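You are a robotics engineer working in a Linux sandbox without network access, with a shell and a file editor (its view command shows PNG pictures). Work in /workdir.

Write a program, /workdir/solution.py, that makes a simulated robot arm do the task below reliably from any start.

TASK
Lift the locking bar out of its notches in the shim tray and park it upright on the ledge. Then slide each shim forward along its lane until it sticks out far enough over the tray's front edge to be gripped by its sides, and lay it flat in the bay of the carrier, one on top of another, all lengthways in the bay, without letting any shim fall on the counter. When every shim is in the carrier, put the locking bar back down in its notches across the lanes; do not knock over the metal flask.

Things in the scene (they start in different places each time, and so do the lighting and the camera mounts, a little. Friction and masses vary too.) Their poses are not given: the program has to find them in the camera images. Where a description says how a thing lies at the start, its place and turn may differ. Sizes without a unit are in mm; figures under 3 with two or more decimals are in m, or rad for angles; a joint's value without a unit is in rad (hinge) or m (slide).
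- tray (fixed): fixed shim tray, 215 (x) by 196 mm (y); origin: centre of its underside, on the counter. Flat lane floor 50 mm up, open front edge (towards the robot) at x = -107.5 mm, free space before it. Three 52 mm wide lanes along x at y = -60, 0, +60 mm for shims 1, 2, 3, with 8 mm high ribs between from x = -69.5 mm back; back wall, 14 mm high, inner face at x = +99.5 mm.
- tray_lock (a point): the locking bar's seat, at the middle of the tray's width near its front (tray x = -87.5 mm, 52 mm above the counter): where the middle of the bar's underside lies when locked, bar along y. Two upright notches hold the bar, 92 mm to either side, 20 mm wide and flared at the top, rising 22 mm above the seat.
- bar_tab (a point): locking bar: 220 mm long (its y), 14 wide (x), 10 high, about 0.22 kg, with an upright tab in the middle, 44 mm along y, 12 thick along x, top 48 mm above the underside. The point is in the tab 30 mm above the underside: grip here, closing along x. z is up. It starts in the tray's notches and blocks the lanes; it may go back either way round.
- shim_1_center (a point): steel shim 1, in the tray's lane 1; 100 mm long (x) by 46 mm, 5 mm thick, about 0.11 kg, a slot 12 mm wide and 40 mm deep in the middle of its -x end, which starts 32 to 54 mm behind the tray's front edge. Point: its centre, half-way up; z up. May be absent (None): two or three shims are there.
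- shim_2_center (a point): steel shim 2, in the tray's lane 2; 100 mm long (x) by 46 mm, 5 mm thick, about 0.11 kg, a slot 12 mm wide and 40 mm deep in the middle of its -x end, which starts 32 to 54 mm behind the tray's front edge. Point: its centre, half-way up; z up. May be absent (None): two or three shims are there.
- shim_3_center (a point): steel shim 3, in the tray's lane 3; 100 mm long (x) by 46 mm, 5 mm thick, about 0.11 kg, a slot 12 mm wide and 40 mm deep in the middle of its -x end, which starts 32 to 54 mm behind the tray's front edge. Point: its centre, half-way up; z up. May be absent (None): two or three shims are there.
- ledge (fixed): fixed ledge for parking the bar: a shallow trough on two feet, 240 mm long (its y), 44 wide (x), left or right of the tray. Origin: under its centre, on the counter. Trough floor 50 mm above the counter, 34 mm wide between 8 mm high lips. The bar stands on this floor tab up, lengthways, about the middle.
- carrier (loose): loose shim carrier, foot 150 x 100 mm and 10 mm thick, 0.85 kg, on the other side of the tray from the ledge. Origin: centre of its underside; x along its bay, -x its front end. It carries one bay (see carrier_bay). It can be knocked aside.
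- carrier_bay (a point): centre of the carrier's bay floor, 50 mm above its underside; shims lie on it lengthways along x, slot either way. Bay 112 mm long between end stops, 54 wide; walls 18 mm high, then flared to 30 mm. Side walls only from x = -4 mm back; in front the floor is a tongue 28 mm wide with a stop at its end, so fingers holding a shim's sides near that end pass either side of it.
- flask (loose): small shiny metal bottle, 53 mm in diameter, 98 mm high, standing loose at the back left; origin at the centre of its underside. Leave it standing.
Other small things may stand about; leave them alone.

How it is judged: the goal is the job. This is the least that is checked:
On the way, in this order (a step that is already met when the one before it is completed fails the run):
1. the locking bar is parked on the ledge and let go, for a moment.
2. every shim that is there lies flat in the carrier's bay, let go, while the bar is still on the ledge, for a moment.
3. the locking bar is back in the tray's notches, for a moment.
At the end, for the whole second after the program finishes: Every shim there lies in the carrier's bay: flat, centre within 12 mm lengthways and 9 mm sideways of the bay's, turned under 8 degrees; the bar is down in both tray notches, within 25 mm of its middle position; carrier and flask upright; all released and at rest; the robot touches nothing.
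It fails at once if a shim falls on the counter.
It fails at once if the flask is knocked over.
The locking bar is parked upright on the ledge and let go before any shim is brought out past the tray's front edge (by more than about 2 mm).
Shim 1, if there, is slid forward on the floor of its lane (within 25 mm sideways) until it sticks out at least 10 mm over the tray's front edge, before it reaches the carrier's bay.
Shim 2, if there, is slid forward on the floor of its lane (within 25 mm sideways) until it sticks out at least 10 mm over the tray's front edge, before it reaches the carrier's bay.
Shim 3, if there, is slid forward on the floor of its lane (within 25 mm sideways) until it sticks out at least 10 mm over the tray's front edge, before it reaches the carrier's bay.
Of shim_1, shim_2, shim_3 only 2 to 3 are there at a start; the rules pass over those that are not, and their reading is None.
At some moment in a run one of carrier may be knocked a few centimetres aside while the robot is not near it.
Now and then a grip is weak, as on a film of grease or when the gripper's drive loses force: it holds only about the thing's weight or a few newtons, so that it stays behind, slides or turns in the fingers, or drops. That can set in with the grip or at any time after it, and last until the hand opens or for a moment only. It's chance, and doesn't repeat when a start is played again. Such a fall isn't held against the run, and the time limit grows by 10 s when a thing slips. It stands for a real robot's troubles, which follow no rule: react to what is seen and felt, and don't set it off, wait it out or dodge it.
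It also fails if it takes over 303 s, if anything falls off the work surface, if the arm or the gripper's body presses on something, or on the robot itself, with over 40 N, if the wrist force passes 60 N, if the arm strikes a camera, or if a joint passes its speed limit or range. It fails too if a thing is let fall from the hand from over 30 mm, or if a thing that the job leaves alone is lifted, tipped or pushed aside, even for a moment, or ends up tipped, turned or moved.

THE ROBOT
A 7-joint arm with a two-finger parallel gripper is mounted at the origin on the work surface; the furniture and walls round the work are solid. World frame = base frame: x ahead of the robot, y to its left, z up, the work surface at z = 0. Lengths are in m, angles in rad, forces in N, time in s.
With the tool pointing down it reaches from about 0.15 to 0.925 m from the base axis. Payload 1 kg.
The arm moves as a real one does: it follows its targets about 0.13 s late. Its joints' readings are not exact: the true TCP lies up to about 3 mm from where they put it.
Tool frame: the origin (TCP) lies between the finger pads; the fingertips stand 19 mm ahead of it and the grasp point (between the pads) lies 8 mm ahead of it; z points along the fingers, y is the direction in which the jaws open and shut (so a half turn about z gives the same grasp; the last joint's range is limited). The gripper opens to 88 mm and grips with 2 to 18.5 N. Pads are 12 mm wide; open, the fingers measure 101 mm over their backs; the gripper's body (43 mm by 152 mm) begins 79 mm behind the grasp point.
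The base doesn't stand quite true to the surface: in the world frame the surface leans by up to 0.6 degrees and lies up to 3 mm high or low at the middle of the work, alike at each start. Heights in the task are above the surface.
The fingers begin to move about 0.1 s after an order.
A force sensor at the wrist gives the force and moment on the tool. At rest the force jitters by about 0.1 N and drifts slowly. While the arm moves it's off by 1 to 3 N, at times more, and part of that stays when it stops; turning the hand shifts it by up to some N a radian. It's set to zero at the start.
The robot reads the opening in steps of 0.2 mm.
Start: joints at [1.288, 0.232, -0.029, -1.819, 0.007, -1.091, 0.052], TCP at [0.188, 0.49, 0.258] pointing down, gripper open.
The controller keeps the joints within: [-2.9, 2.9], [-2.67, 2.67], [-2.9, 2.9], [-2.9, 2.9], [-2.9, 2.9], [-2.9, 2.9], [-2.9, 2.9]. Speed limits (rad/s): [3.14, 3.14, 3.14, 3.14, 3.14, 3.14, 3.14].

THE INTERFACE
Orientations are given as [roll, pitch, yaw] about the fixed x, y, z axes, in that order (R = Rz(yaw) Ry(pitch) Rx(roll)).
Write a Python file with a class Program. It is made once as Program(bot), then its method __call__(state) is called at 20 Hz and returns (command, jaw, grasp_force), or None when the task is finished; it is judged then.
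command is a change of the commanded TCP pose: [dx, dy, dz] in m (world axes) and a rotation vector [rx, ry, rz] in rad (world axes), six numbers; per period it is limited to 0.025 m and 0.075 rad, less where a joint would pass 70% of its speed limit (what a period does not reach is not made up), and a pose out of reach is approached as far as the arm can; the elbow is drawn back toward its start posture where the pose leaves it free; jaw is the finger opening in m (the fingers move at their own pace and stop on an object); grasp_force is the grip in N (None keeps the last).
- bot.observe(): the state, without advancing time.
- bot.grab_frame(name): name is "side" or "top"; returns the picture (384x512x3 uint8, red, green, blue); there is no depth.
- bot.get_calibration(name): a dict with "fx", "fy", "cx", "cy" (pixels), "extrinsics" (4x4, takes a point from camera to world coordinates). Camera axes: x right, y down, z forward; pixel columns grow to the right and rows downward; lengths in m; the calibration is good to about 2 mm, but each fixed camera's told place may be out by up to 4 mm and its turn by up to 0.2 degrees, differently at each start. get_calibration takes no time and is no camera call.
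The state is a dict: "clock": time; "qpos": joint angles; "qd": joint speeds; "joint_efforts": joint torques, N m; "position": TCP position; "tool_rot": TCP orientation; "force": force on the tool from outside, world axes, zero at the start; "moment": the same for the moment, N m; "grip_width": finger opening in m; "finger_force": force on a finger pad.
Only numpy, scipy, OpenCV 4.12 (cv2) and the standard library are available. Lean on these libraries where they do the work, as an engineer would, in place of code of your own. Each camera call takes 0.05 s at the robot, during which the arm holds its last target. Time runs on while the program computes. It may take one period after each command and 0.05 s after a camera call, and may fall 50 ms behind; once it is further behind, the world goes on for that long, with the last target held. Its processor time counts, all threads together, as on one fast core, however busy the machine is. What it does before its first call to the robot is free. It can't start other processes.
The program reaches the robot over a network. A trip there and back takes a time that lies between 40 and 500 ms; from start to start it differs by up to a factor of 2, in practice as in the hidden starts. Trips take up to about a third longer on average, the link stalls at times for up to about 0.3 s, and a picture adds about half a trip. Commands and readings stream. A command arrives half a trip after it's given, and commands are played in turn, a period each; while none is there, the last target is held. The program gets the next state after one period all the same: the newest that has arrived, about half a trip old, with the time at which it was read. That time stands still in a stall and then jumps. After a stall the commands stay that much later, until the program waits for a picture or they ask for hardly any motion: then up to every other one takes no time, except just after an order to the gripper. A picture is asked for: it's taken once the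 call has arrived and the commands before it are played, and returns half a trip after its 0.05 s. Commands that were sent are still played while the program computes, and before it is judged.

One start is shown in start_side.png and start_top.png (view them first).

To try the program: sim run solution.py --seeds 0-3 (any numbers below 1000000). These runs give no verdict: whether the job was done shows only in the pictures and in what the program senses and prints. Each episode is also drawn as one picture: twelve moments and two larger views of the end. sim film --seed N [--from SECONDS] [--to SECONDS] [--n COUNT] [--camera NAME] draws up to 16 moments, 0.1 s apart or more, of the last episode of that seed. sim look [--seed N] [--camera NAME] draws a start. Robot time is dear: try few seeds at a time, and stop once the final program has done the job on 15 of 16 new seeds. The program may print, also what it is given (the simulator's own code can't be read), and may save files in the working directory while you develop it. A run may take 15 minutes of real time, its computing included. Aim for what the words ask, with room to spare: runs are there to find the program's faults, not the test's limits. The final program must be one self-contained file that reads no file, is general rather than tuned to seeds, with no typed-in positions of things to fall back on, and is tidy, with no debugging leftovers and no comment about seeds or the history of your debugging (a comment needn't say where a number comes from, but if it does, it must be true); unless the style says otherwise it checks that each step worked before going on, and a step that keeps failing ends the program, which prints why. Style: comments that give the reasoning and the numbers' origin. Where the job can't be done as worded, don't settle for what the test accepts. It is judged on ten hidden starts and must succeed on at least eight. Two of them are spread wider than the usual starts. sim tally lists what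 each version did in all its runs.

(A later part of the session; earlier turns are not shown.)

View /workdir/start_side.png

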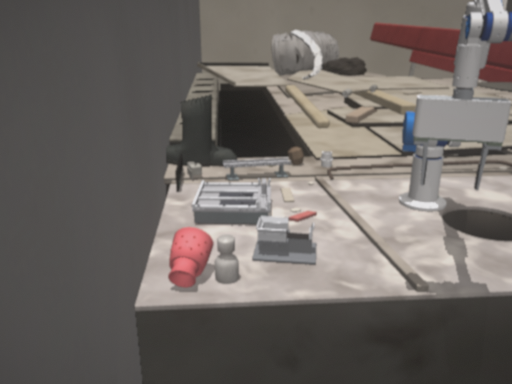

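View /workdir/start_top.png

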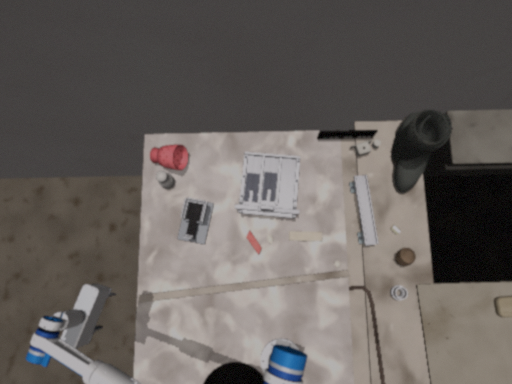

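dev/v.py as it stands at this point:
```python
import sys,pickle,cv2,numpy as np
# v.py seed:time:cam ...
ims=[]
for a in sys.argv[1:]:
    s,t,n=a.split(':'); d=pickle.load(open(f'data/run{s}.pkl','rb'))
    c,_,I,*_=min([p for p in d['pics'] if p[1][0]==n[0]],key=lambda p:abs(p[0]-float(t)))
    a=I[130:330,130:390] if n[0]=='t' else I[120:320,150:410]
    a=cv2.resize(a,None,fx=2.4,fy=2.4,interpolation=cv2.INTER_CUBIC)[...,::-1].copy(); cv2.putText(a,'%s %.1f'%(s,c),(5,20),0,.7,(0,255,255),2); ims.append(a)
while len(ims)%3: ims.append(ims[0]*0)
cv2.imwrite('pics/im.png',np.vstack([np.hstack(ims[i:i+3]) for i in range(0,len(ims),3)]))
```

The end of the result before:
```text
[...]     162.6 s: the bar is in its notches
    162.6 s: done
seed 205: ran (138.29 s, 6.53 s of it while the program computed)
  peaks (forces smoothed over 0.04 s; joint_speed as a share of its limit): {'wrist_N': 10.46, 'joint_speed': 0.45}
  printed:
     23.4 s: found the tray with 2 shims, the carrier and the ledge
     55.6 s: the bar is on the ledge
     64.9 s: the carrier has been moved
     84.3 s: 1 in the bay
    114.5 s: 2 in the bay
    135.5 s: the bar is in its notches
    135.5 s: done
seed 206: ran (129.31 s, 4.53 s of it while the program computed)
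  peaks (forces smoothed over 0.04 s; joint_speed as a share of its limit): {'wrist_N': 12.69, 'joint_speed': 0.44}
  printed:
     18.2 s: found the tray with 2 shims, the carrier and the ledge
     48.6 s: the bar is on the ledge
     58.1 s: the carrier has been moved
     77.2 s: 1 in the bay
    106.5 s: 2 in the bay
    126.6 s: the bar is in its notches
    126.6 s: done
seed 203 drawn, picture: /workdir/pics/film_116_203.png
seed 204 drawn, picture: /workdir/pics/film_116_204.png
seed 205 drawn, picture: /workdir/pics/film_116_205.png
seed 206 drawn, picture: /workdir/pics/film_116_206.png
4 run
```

```bash
cd /workdir && cat > dev/ends.py <<'E'
import sys,glob,cv2,os,numpy as np
ims=[]
for s in sys.argv[1:]:
    f=max(glob.glob(f'pics/film_*_{s}.png'),key=os.path.getmtime); I=cv2.imread(f)[675:]
    a=cv2.resize(I[130:320,140:460],None,fx=2,fy=2,interpolation=cv2.INTER_CUBIC); b=cv2.resize(I[150:340,770:1050],None,fx=2,fy=2,interpolation=cv2.INTER_CUBIC)
    r=np.hstack([a,b]); cv2.putText(r,s,(5,25),0,.9,(0,255,255),2); ims.append(r)
cv2.imwrite('pics/im.png',np.vstack(ims))
E
python3 dev/ends.py 203 204 205 206; sim run solution.py --seeds 207-210 | grep -v -e drawn -e printed
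```

View /workdir/pics/im.png

```text
seed 207: ran (139.33 s, 7.04 s of it while the program computed)
  peaks (forces smoothed over 0.04 s; joint_speed as a share of its limit): {'wrist_N': 13.45, 'joint_speed': 0.46}
     19.2 s: found the tray with 2 shims, the carrier and the ledge
     27.0 s: the carrier has been moved
     56.9 s: the bar is on the ledge
     86.1 s: 1 in the bay
    115.8 s: 2 in the bay
    136.6 s: the bar is in its notches
    136.6 s: done
seed 208: ran (134.61 s, 5.54 s of it while the program computed)
  peaks (forces smoothed over 0.04 s; joint_speed as a share of its limit): {'wrist_N': 15.03, 'joint_speed': 0.48}
     17.7 s: found the tray with 2 shims, the carrier and the ledge
     49.9 s: the bar is on the ledge
     59.2 s: the carrier has been moved
     80.3 s: 1 in the bay
    110.3 s: 2 in the bay
    131.9 s: the bar is in its notches
    131.9 s: done
seed 209: ran (131.43 s, 6.28 s of it while the program computed)
  peaks (forces smoothed over 0.04 s; joint_speed as a share of its limit): {'wrist_N': 11.41, 'joint_speed': 0.49}
     19.2 s: found the tray with 2 shims, the carrier and the ledge
     50.3 s: the bar is on the ledge
     79.4 s: 1 in the bay
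    108.0 s: 2 in the bay
    128.7 s: the bar is in its notches
    128.7 s: done
seed 210: ran (136.86 s, 5.93 s of it while the program computed)
  peaks (forces smoothed over 0.04 s; joint_speed as a share of its limit): {'wrist_N': 10.29, 'joint_speed': 0.48}
     17.9 s: found the tray with 2 shims, the carrier and the ledge
     25.4 s: the carrier has been moved
     55.0 s: the bar is on the ledge
     83.8 s: 1 in the bay
    112.9 s: 2 in the bay
    134.1 s: the bar is in its notches
    134.1 s: done
4 run
```

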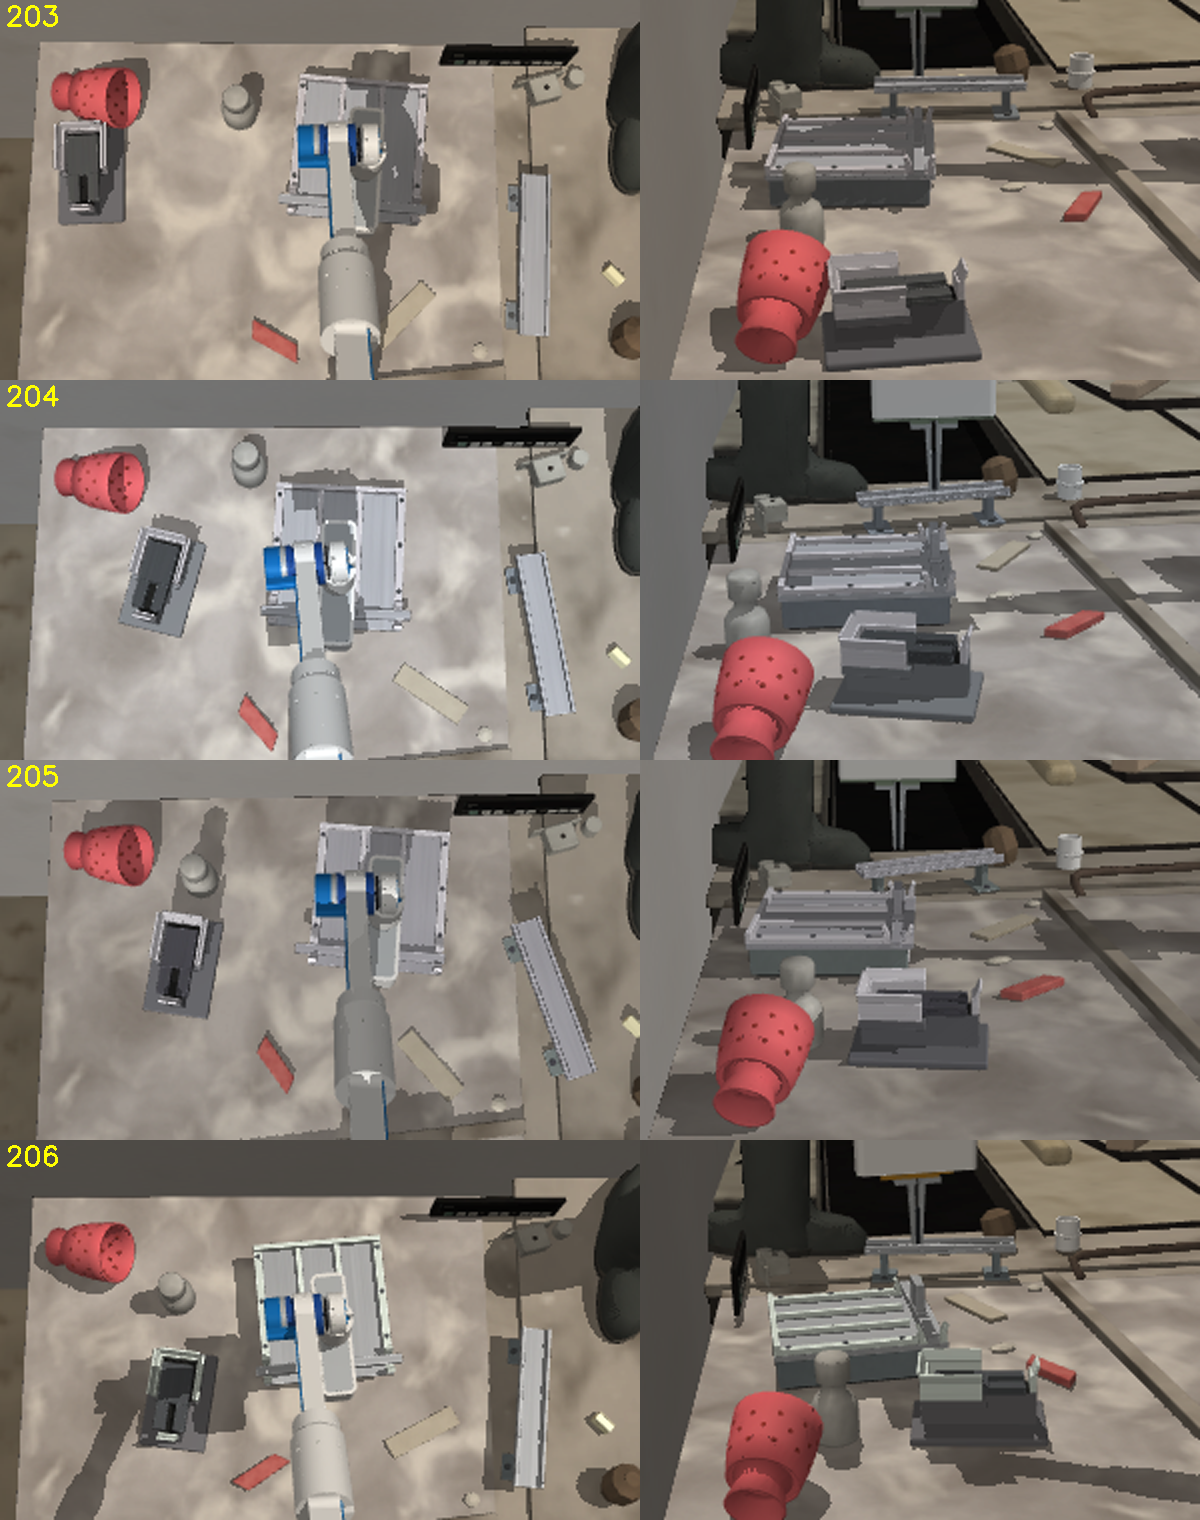

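```bash
cd /workdir && python3 dev/ends.py 207 208 209 210; sim run solution.py --seeds 211-214 | grep -v -e drawn -e printed; sim tally | tail -3
```

View /workdir/pics/im.png

```text
seed 211: ran (169.41 s, 8.12 s of it while the program computed)
  peaks (forces smoothed over 0.04 s; joint_speed as a share of its limit): {'wrist_N': 11.02, 'joint_speed': 0.47}
     19.2 s: found the tray with 3 shims, the carrier and the ledge
     26.0 s: the carrier has been moved
     56.7 s: the bar is on the ledge
     85.9 s: 1 in the bay
    117.3 s: 2 in the bay
    146.3 s: 3 in the bay
    166.7 s: the bar is in its notches
    166.7 s: done
seed 212: ran (128.95 s, 5.06 s of it while the program computed)
  peaks (forces smoothed over 0.04 s; joint_speed as a share of its limit): {'wrist_N': 12.65, 'joint_speed': 0.44}
     18.1 s: found the tray with 2 shims, the carrier and the ledge
     48.4 s: the bar is on the ledge
     76.9 s: 1 in the bay
    105.9 s: 2 in the bay
    126.2 s: the bar is in its notches
    126.2 s: done
seed 213: ran (162.22 s, 7.8 s of it while the program computed)
  peaks (forces smoothed over 0.04 s; joint_speed as a share of its limit): {'wrist_N': 10.81, 'joint_speed': 0.53}
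     19.5 s: found the tray with 3 shims, the carrier and the ledge
     50.8 s: the bar is on the ledge
     80.0 s: 1 in the bay
    110.5 s: 2 in the bay
    139.4 s: 3 in the bay
    159.5 s: the bar is in its notches
    159.5 s: done
seed 214: ran (137.62 s, 4.42 s of it while the program computed)
  peaks (forces smoothed over 0.04 s; joint_speed as a share of its limit): {'wrist_N': 12.06, 'joint_speed': 0.5}
     17.3 s: found the tray with 2 shims, the carrier and the ledge
     34.4 s: the bar slipped out of the fingers
     57.6 s: the bar is on the ledge
     66.9 s: the carrier has been moved
     86.6 s: 1 in the bay
    115.5 s: 2 in the bay
    134.9 s: the bar is in its notches
    134.9 s: done
4 run
version 15, solution.py: 4 runs, on seeds 200-203; peak wrist force 12 N, highest fall 0 mm, largest shift of a thing to be left alone 0 mm
version 16, dev/run.py: 1 runs, on seeds 203; peak wrist force 10 N, highest fall 0 mm, largest shift of a thing to be left alone 0 mm
version 17, solution.py as it stands: 12 runs, on seeds 203-214; peak wrist force 15 N, highest fall 0 mm, largest shift of a thing to be left alone 0 mm
```

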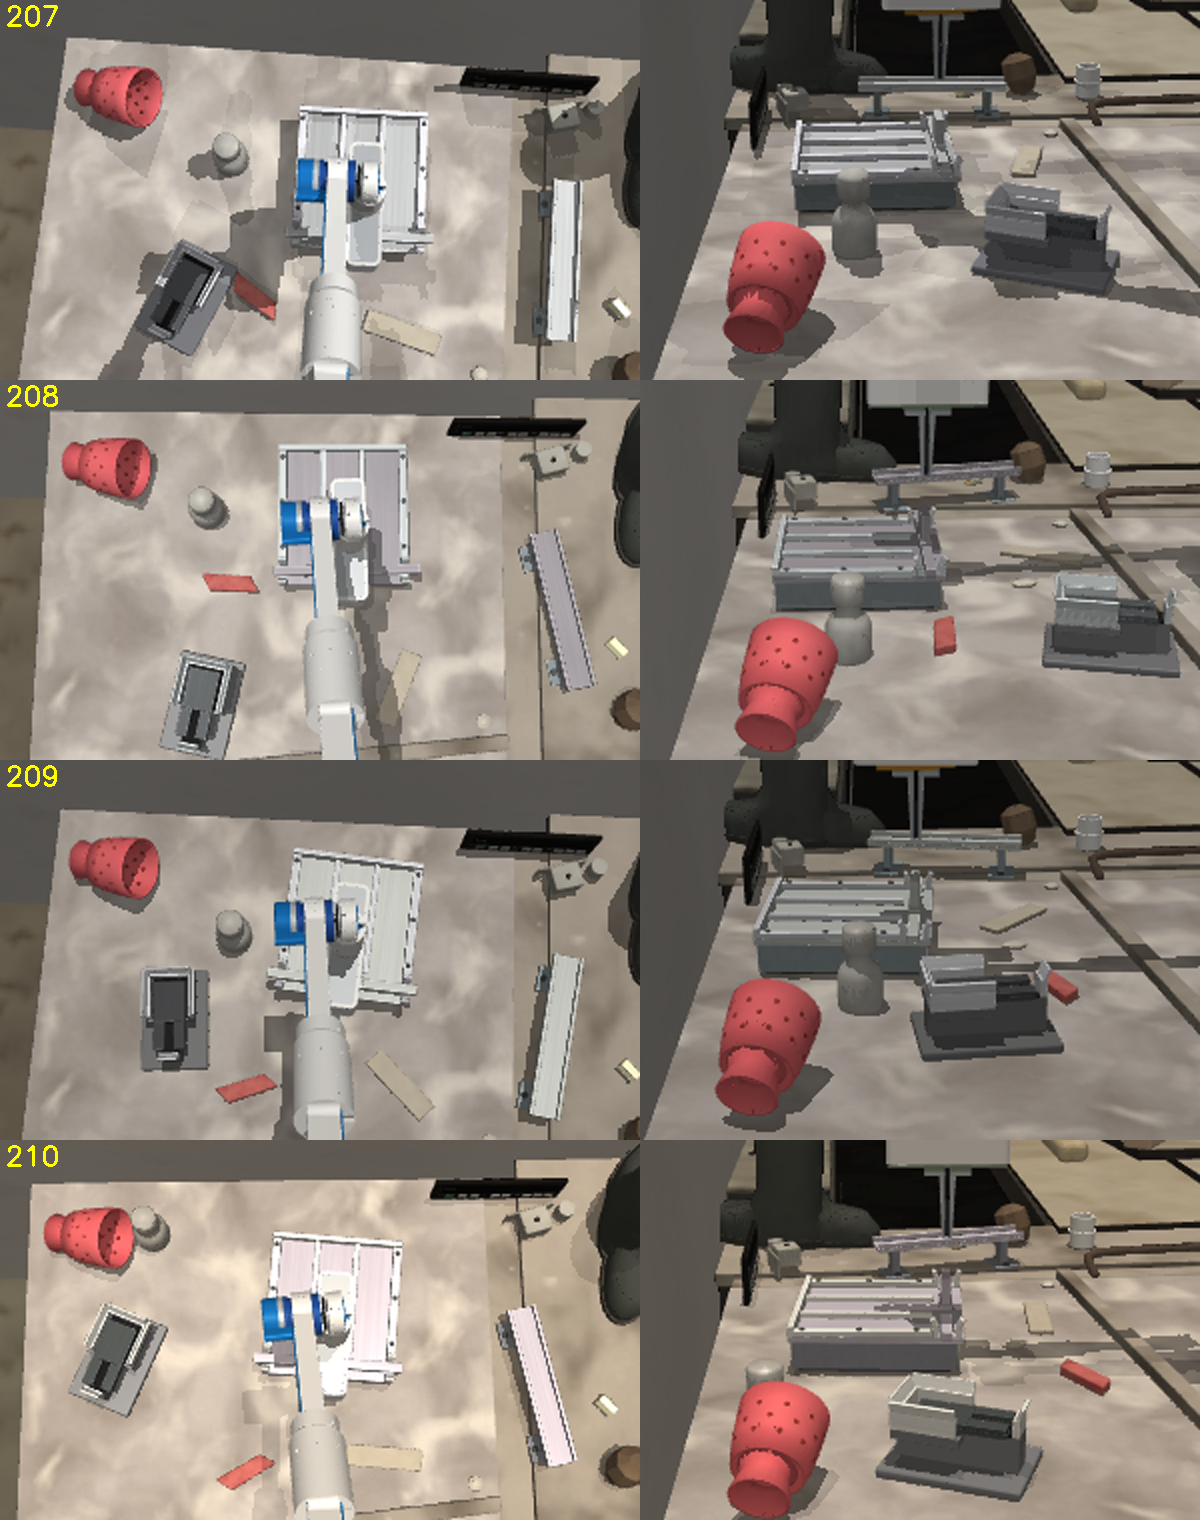

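```bash
cd /workdir && python3 dev/ends.py 211 212 213 214; sim run solution.py --seeds 215-219 | grep -v -e drawn -e printed; sim tally | tail -1
```

View /workdir/pics/im.png

```text
seed 215: ran (166.27 s, 7.09 s of it while the program computed)
  peaks (forces smoothed over 0.04 s; joint_speed as a share of its limit): {'wrist_N': 8.87, 'joint_speed': 0.48}
     18.3 s: found the tray with 3 shims, the carrier and the ledge
     49.0 s: the bar is on the ledge
     58.2 s: the carrier has been moved
     76.9 s: 1 in the bay
     94.3 s: the shim slipped out of the fingers
    114.7 s: 2 in the bay
    142.5 s: 3 in the bay
    163.6 s: the bar is in its notches
    163.6 s: done
seed 216: ran (135.17 s, 5.87 s of it while the program computed)
  peaks (forces smoothed over 0.04 s; joint_speed as a share of its limit): {'wrist_N': 12.02, 'joint_speed': 0.55}
     19.2 s: found the tray with 2 shims, the carrier and the ledge
     51.1 s: the bar is on the ledge
     60.5 s: the carrier has been moved
     81.3 s: 1 in the bay
    111.1 s: 2 in the bay
    132.4 s: the bar is in its notches
    132.4 s: done
seed 217: ran (140.17 s, 6.32 s of it while the program computed)
  peaks (forces smoothed over 0.04 s; joint_speed as a share of its limit): {'wrist_N': 13.77, 'joint_speed': 0.56}
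     20.6 s: found the tray with 2 shims, the carrier and the ledge
     53.5 s: the bar is on the ledge
     62.9 s: the carrier has been moved
     84.8 s: 1 in the bay
    117.1 s: 2 in the bay
    137.4 s: the bar is in its notches
    137.4 s: done
seed 218: ran (135.85 s, 6.87 s of it while the program computed)
  peaks (forces smoothed over 0.04 s; joint_speed as a share of its limit): {'wrist_N': 14.67, 'joint_speed': 0.54}
     20.0 s: found the tray with 2 shims, the carrier and the ledge
     51.6 s: the bar is on the ledge
     60.8 s: the carrier has been moved
     81.8 s: 1 in the bay
    112.8 s: 2 in the bay
    133.1 s: the bar is in its notches
    133.1 s: done
seed 219: ran (160.22 s, 6.12 s of it while the program computed)
  peaks (forces smoothed over 0.04 s; joint_speed as a share of its limit): {'wrist_N': 15.66, 'joint_speed': 0.49}
     18.8 s: found the tray with 3 shims, the carrier and the ledge
     49.0 s: the bar is on the ledge
     58.3 s: the carrier has been moved
     77.7 s: 1 in the bay
    107.4 s: 2 in the bay
    136.1 s: 3 in the bay
    157.5 s: the bar is in its notches
    157.5 s: done
5 run
version 17, solution.py as it stands: 17 runs, on seeds 203-219; peak wrist force 16 N, highest fall 0 mm, largest shift of a thing to be left alone 0 mm
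```

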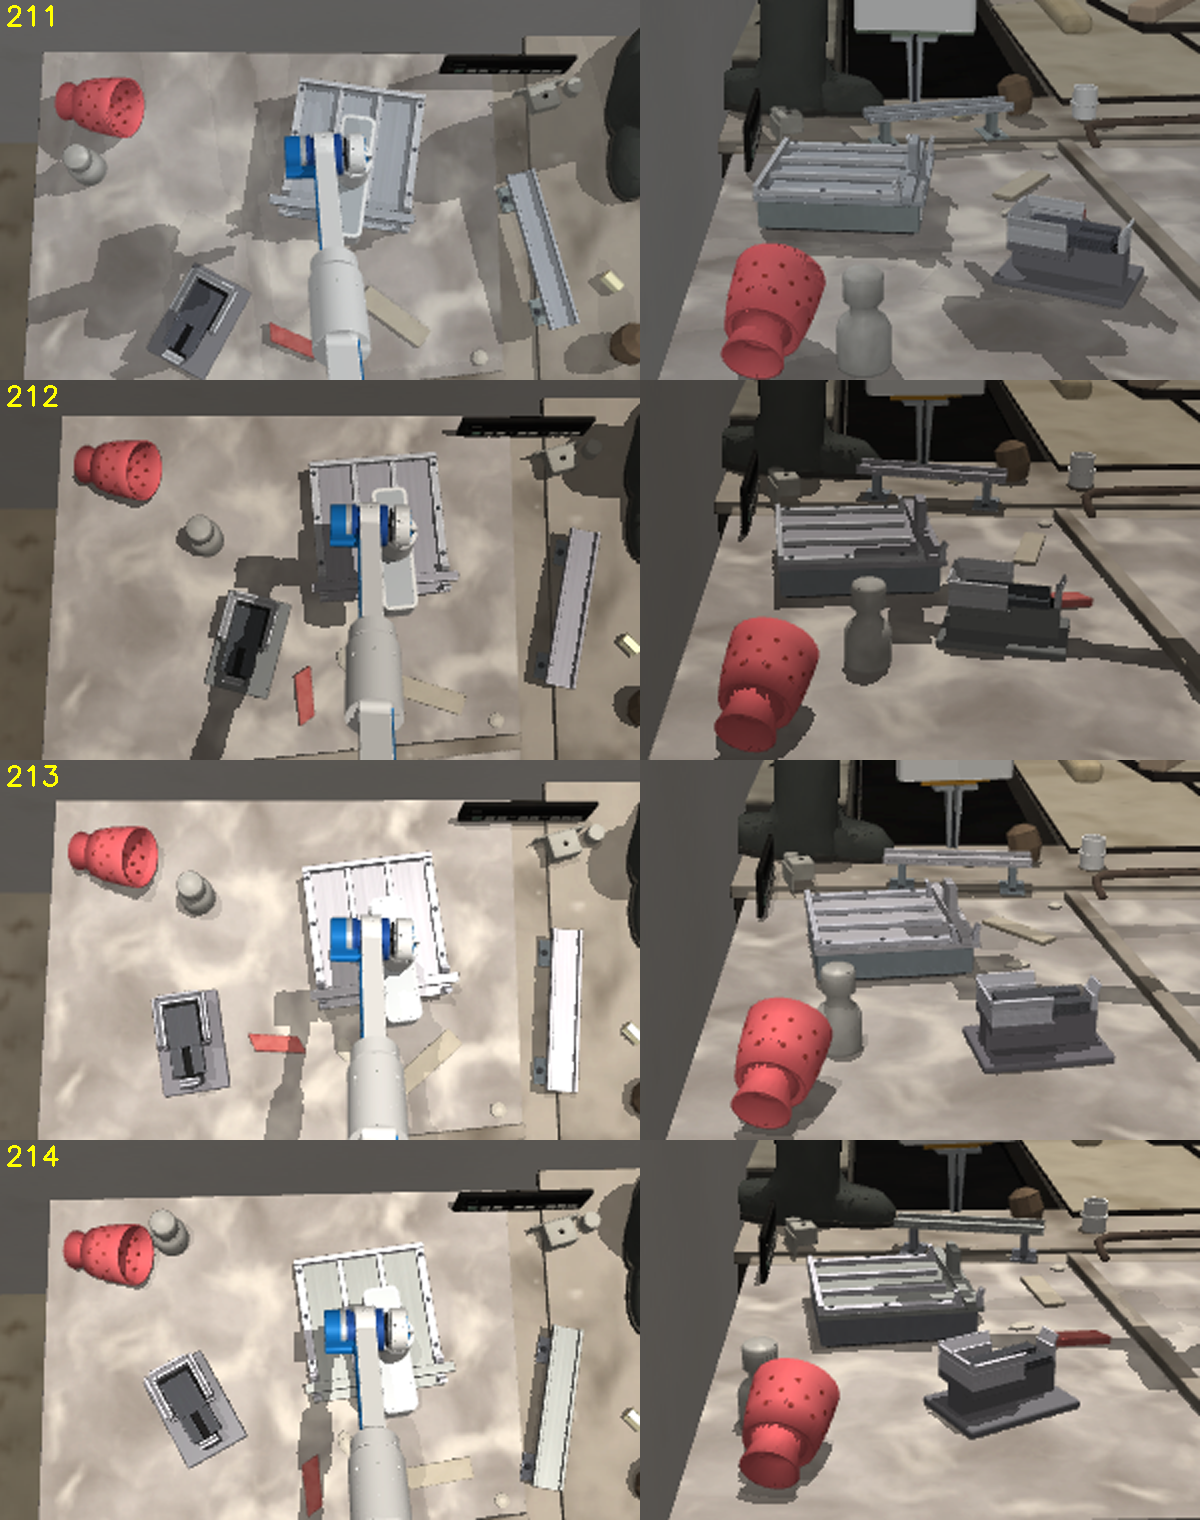

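```bash
cd /workdir && python3 dev/ends.py 215 216 217 218 219; sim film --seed 215 --from 92 --to 104 --n 12 --camera side; grep -n -i -e seed -e debug -e 'open(' -e pickle solution.py; python3 -m pyflakes solution.py 2>&1 | head; awk 'length>115' solution.py | wc -l
```

View /workdir/pics/im.png

```text
picture: /workdir/pics/part_3_215.png
0
```

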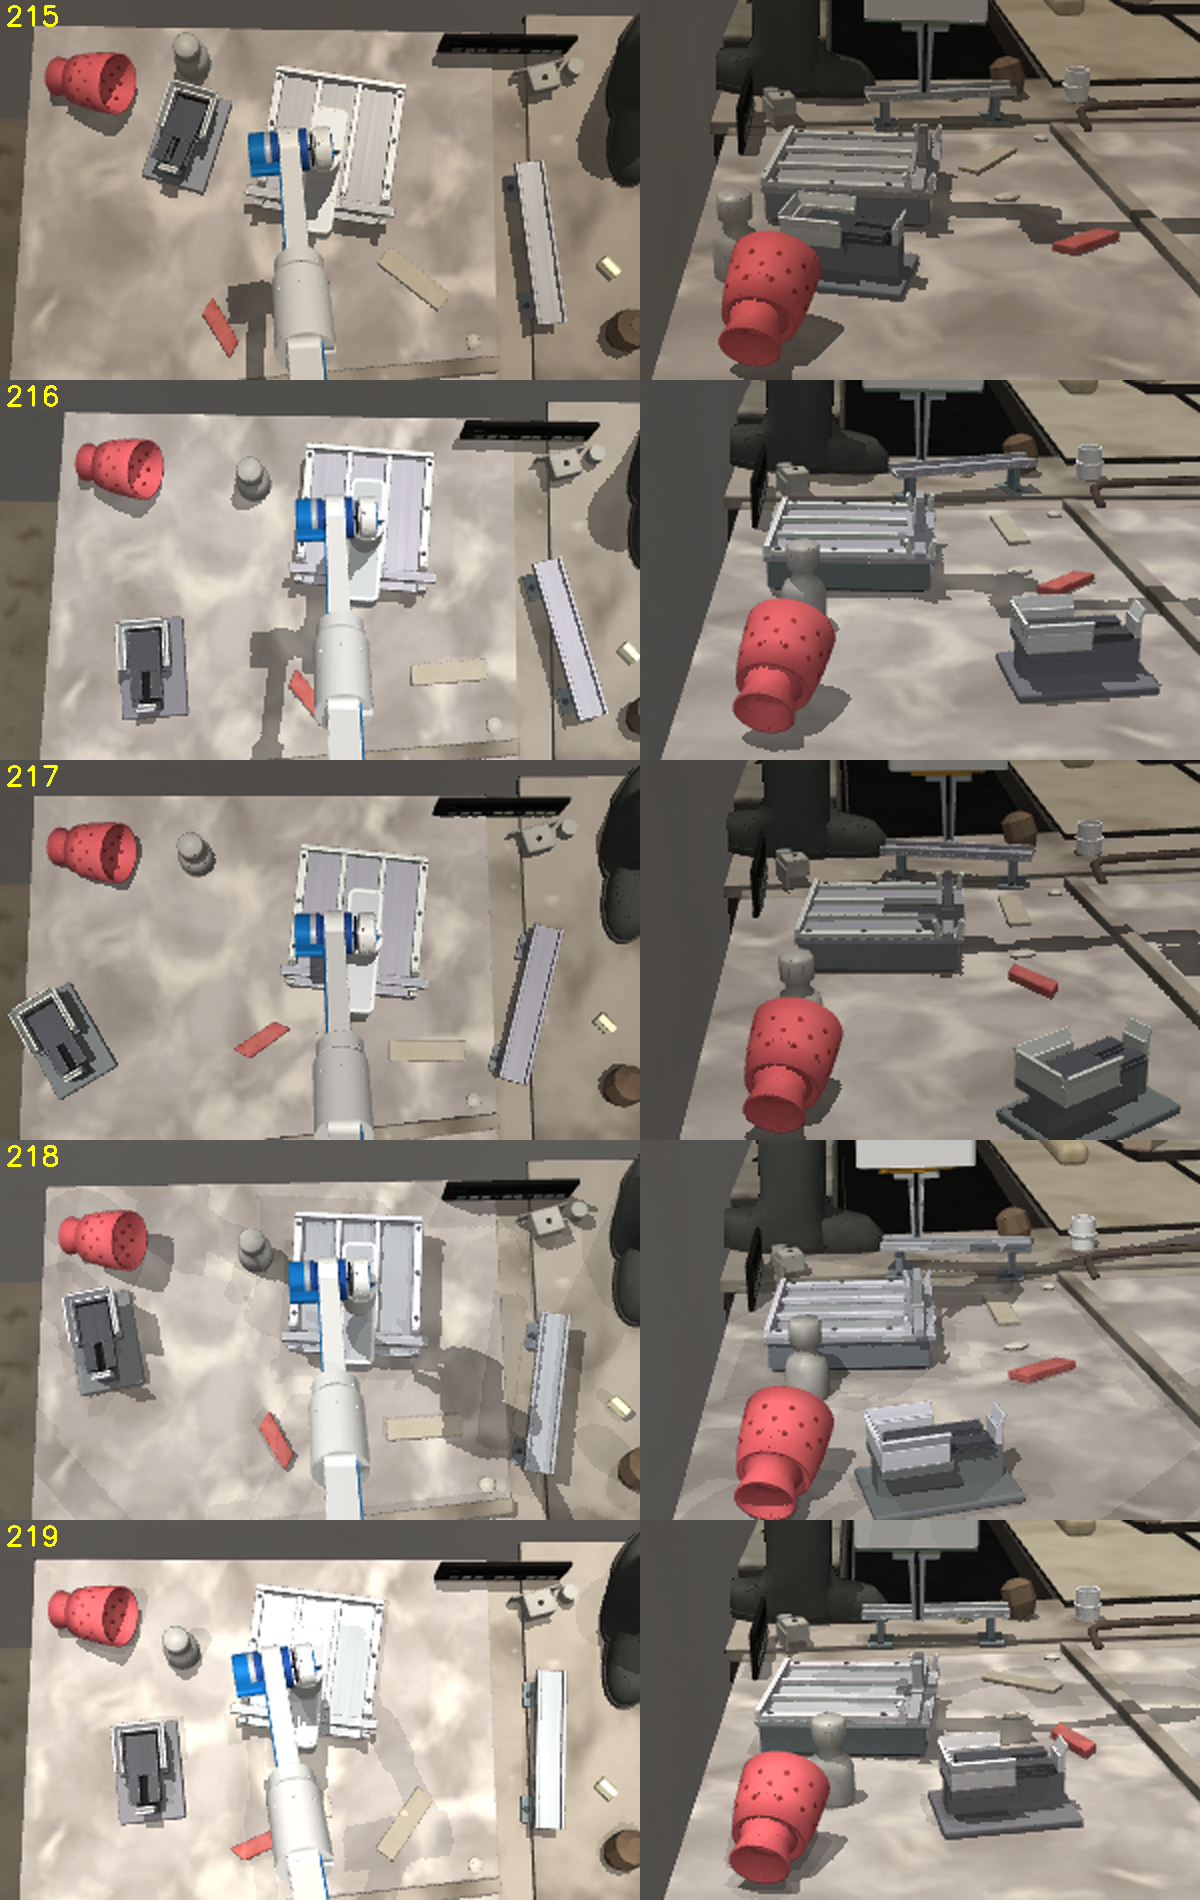

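```bash
cd /workdir && sim film --seed 217 --from 0 --to 118 --n 2 --camera top; sim film --seed 210 --from 0 --to 113.5 --n 2 --camera top; python3 - <<'E'
import glob,cv2,os,numpy as np
fs=[max(glob.glob(f'/workdir/pics/part_*_{s}.png'),key=os.path.getmtime) for s in (217,210)]
I=[cv2.imread(f) for f in fs]; print([i.shape for i in I])
cv2.imwrite('/workdir/pics/im.png',cv2.resize(np.vstack(I),None,fx=1.6,fy=1.6,interpolation=cv2.INTER_CUBIC))
E
```

View /workdir/pics/im.png

View /workdir/pics/part_3_215.png

```text
picture: /workdir/pics/part_4_217.png
picture: /workdir/pics/part_5_210.png
[(450, 1200, 3), (450, 1200, 3)]
```

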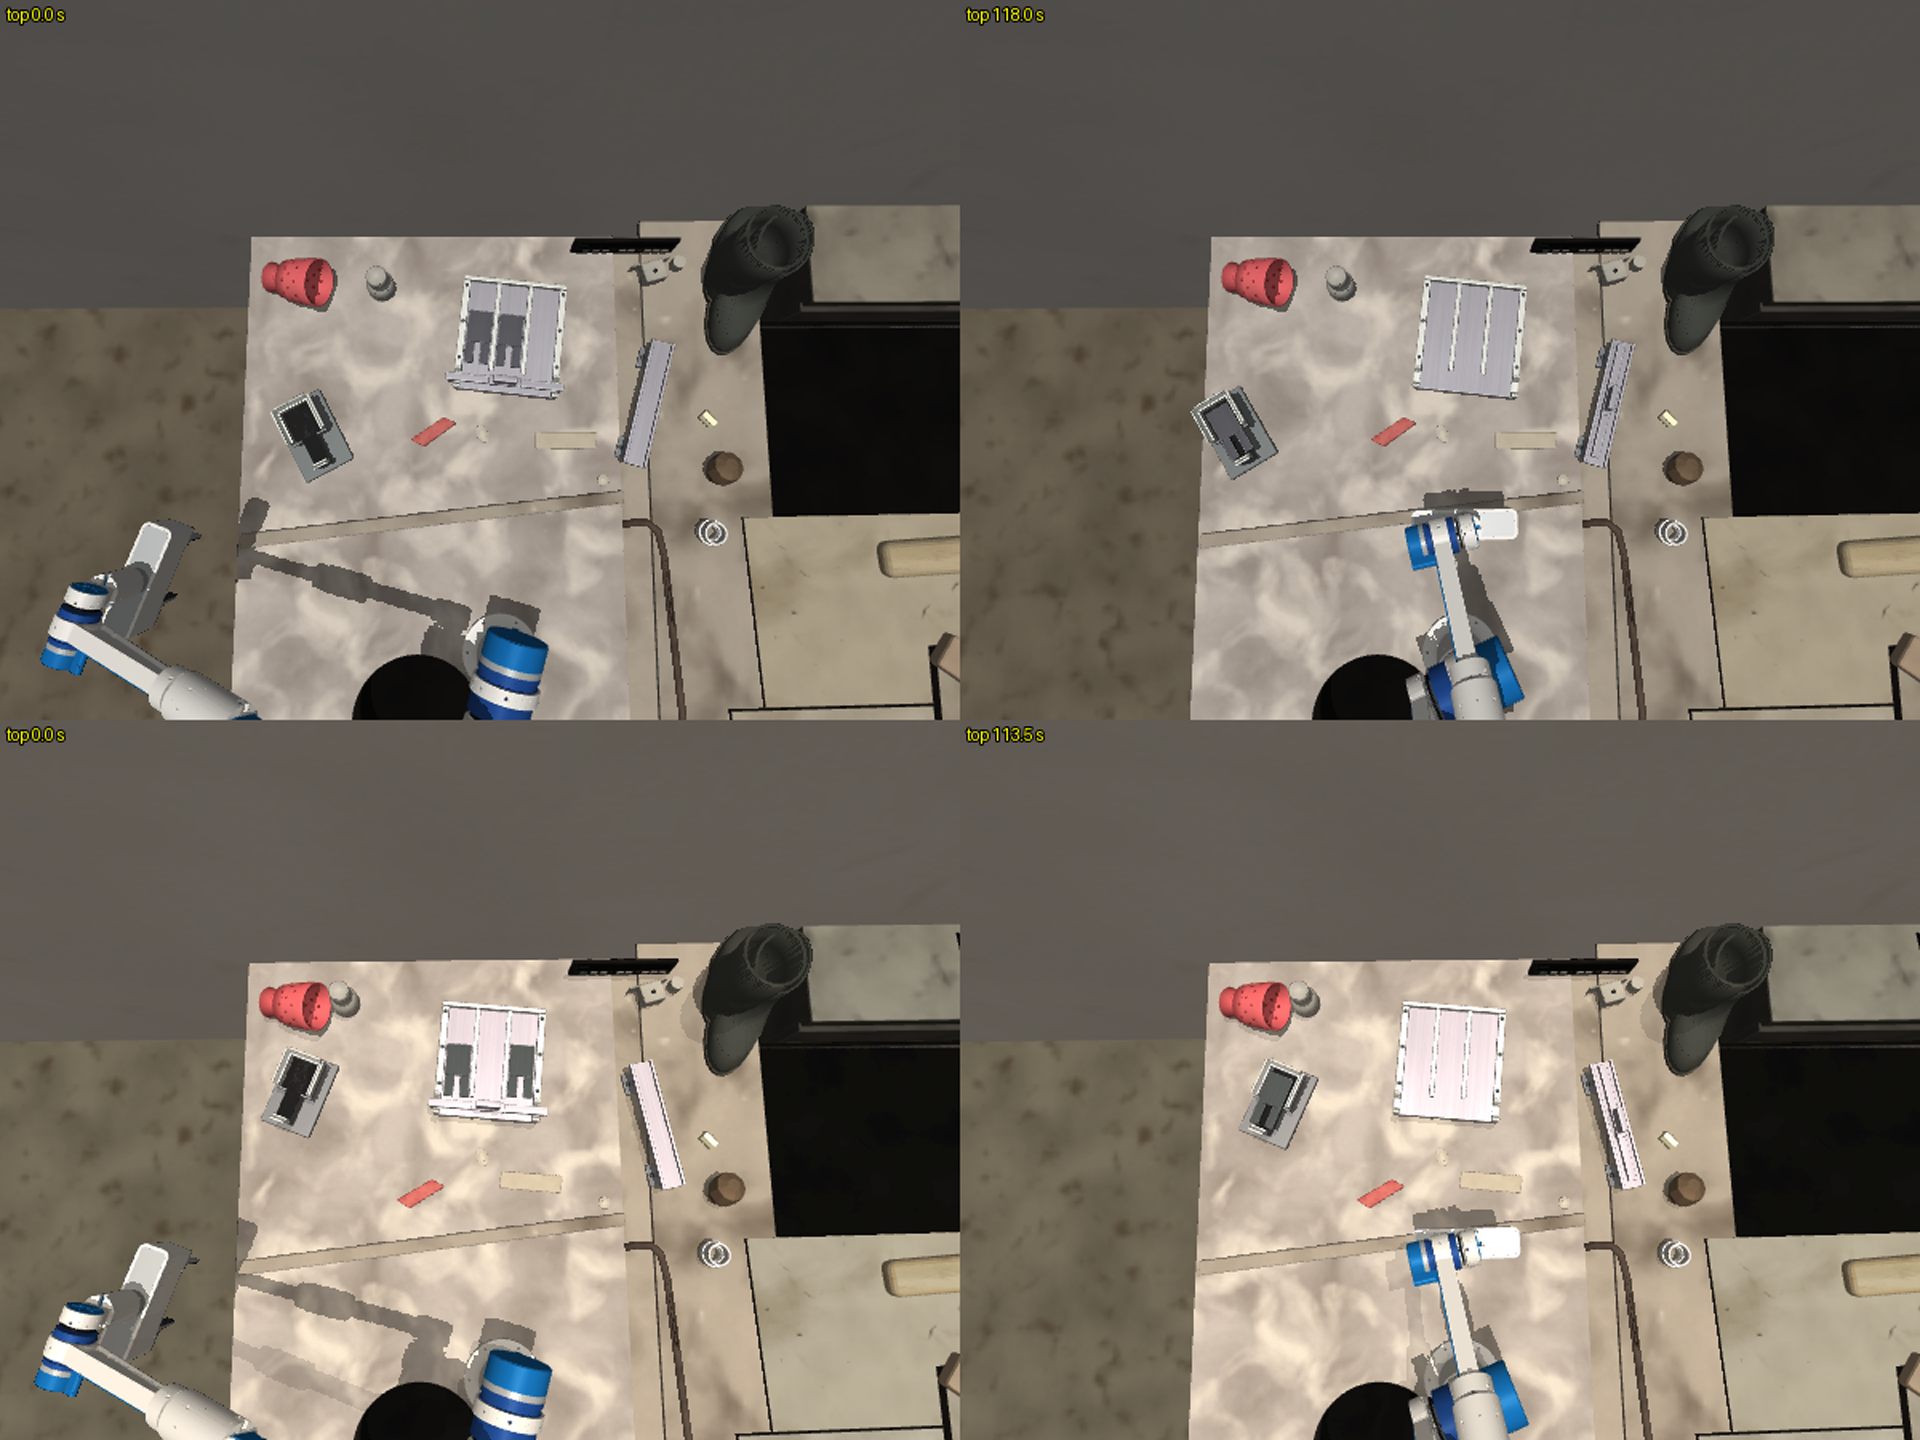

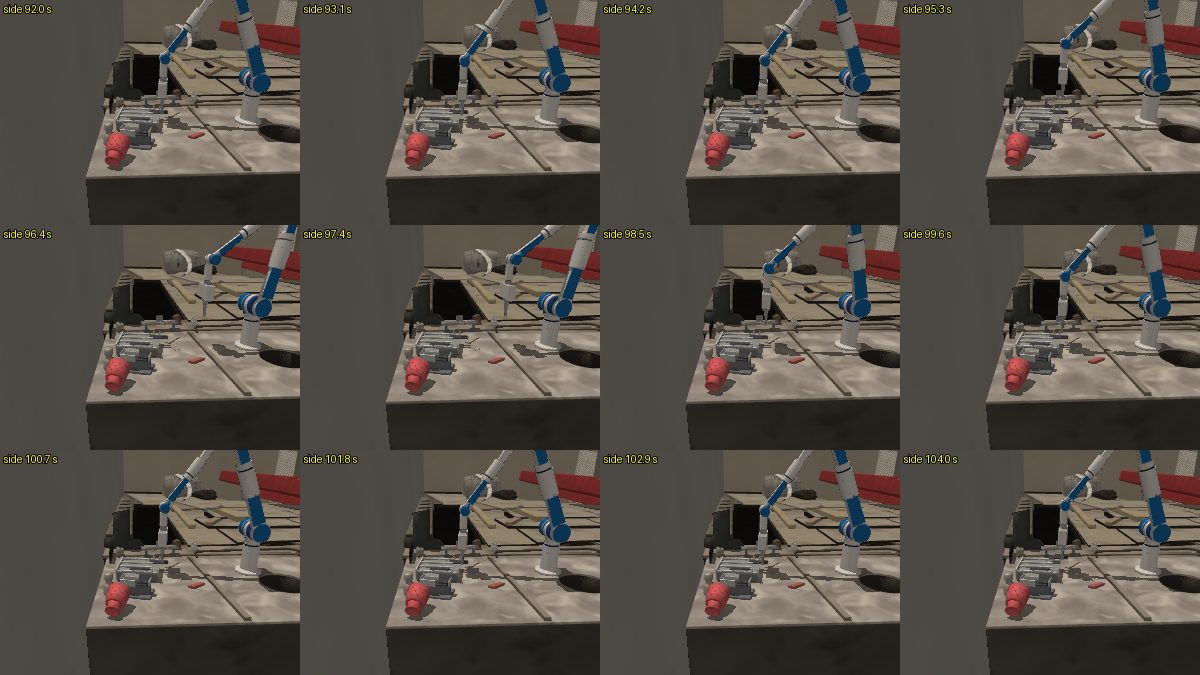

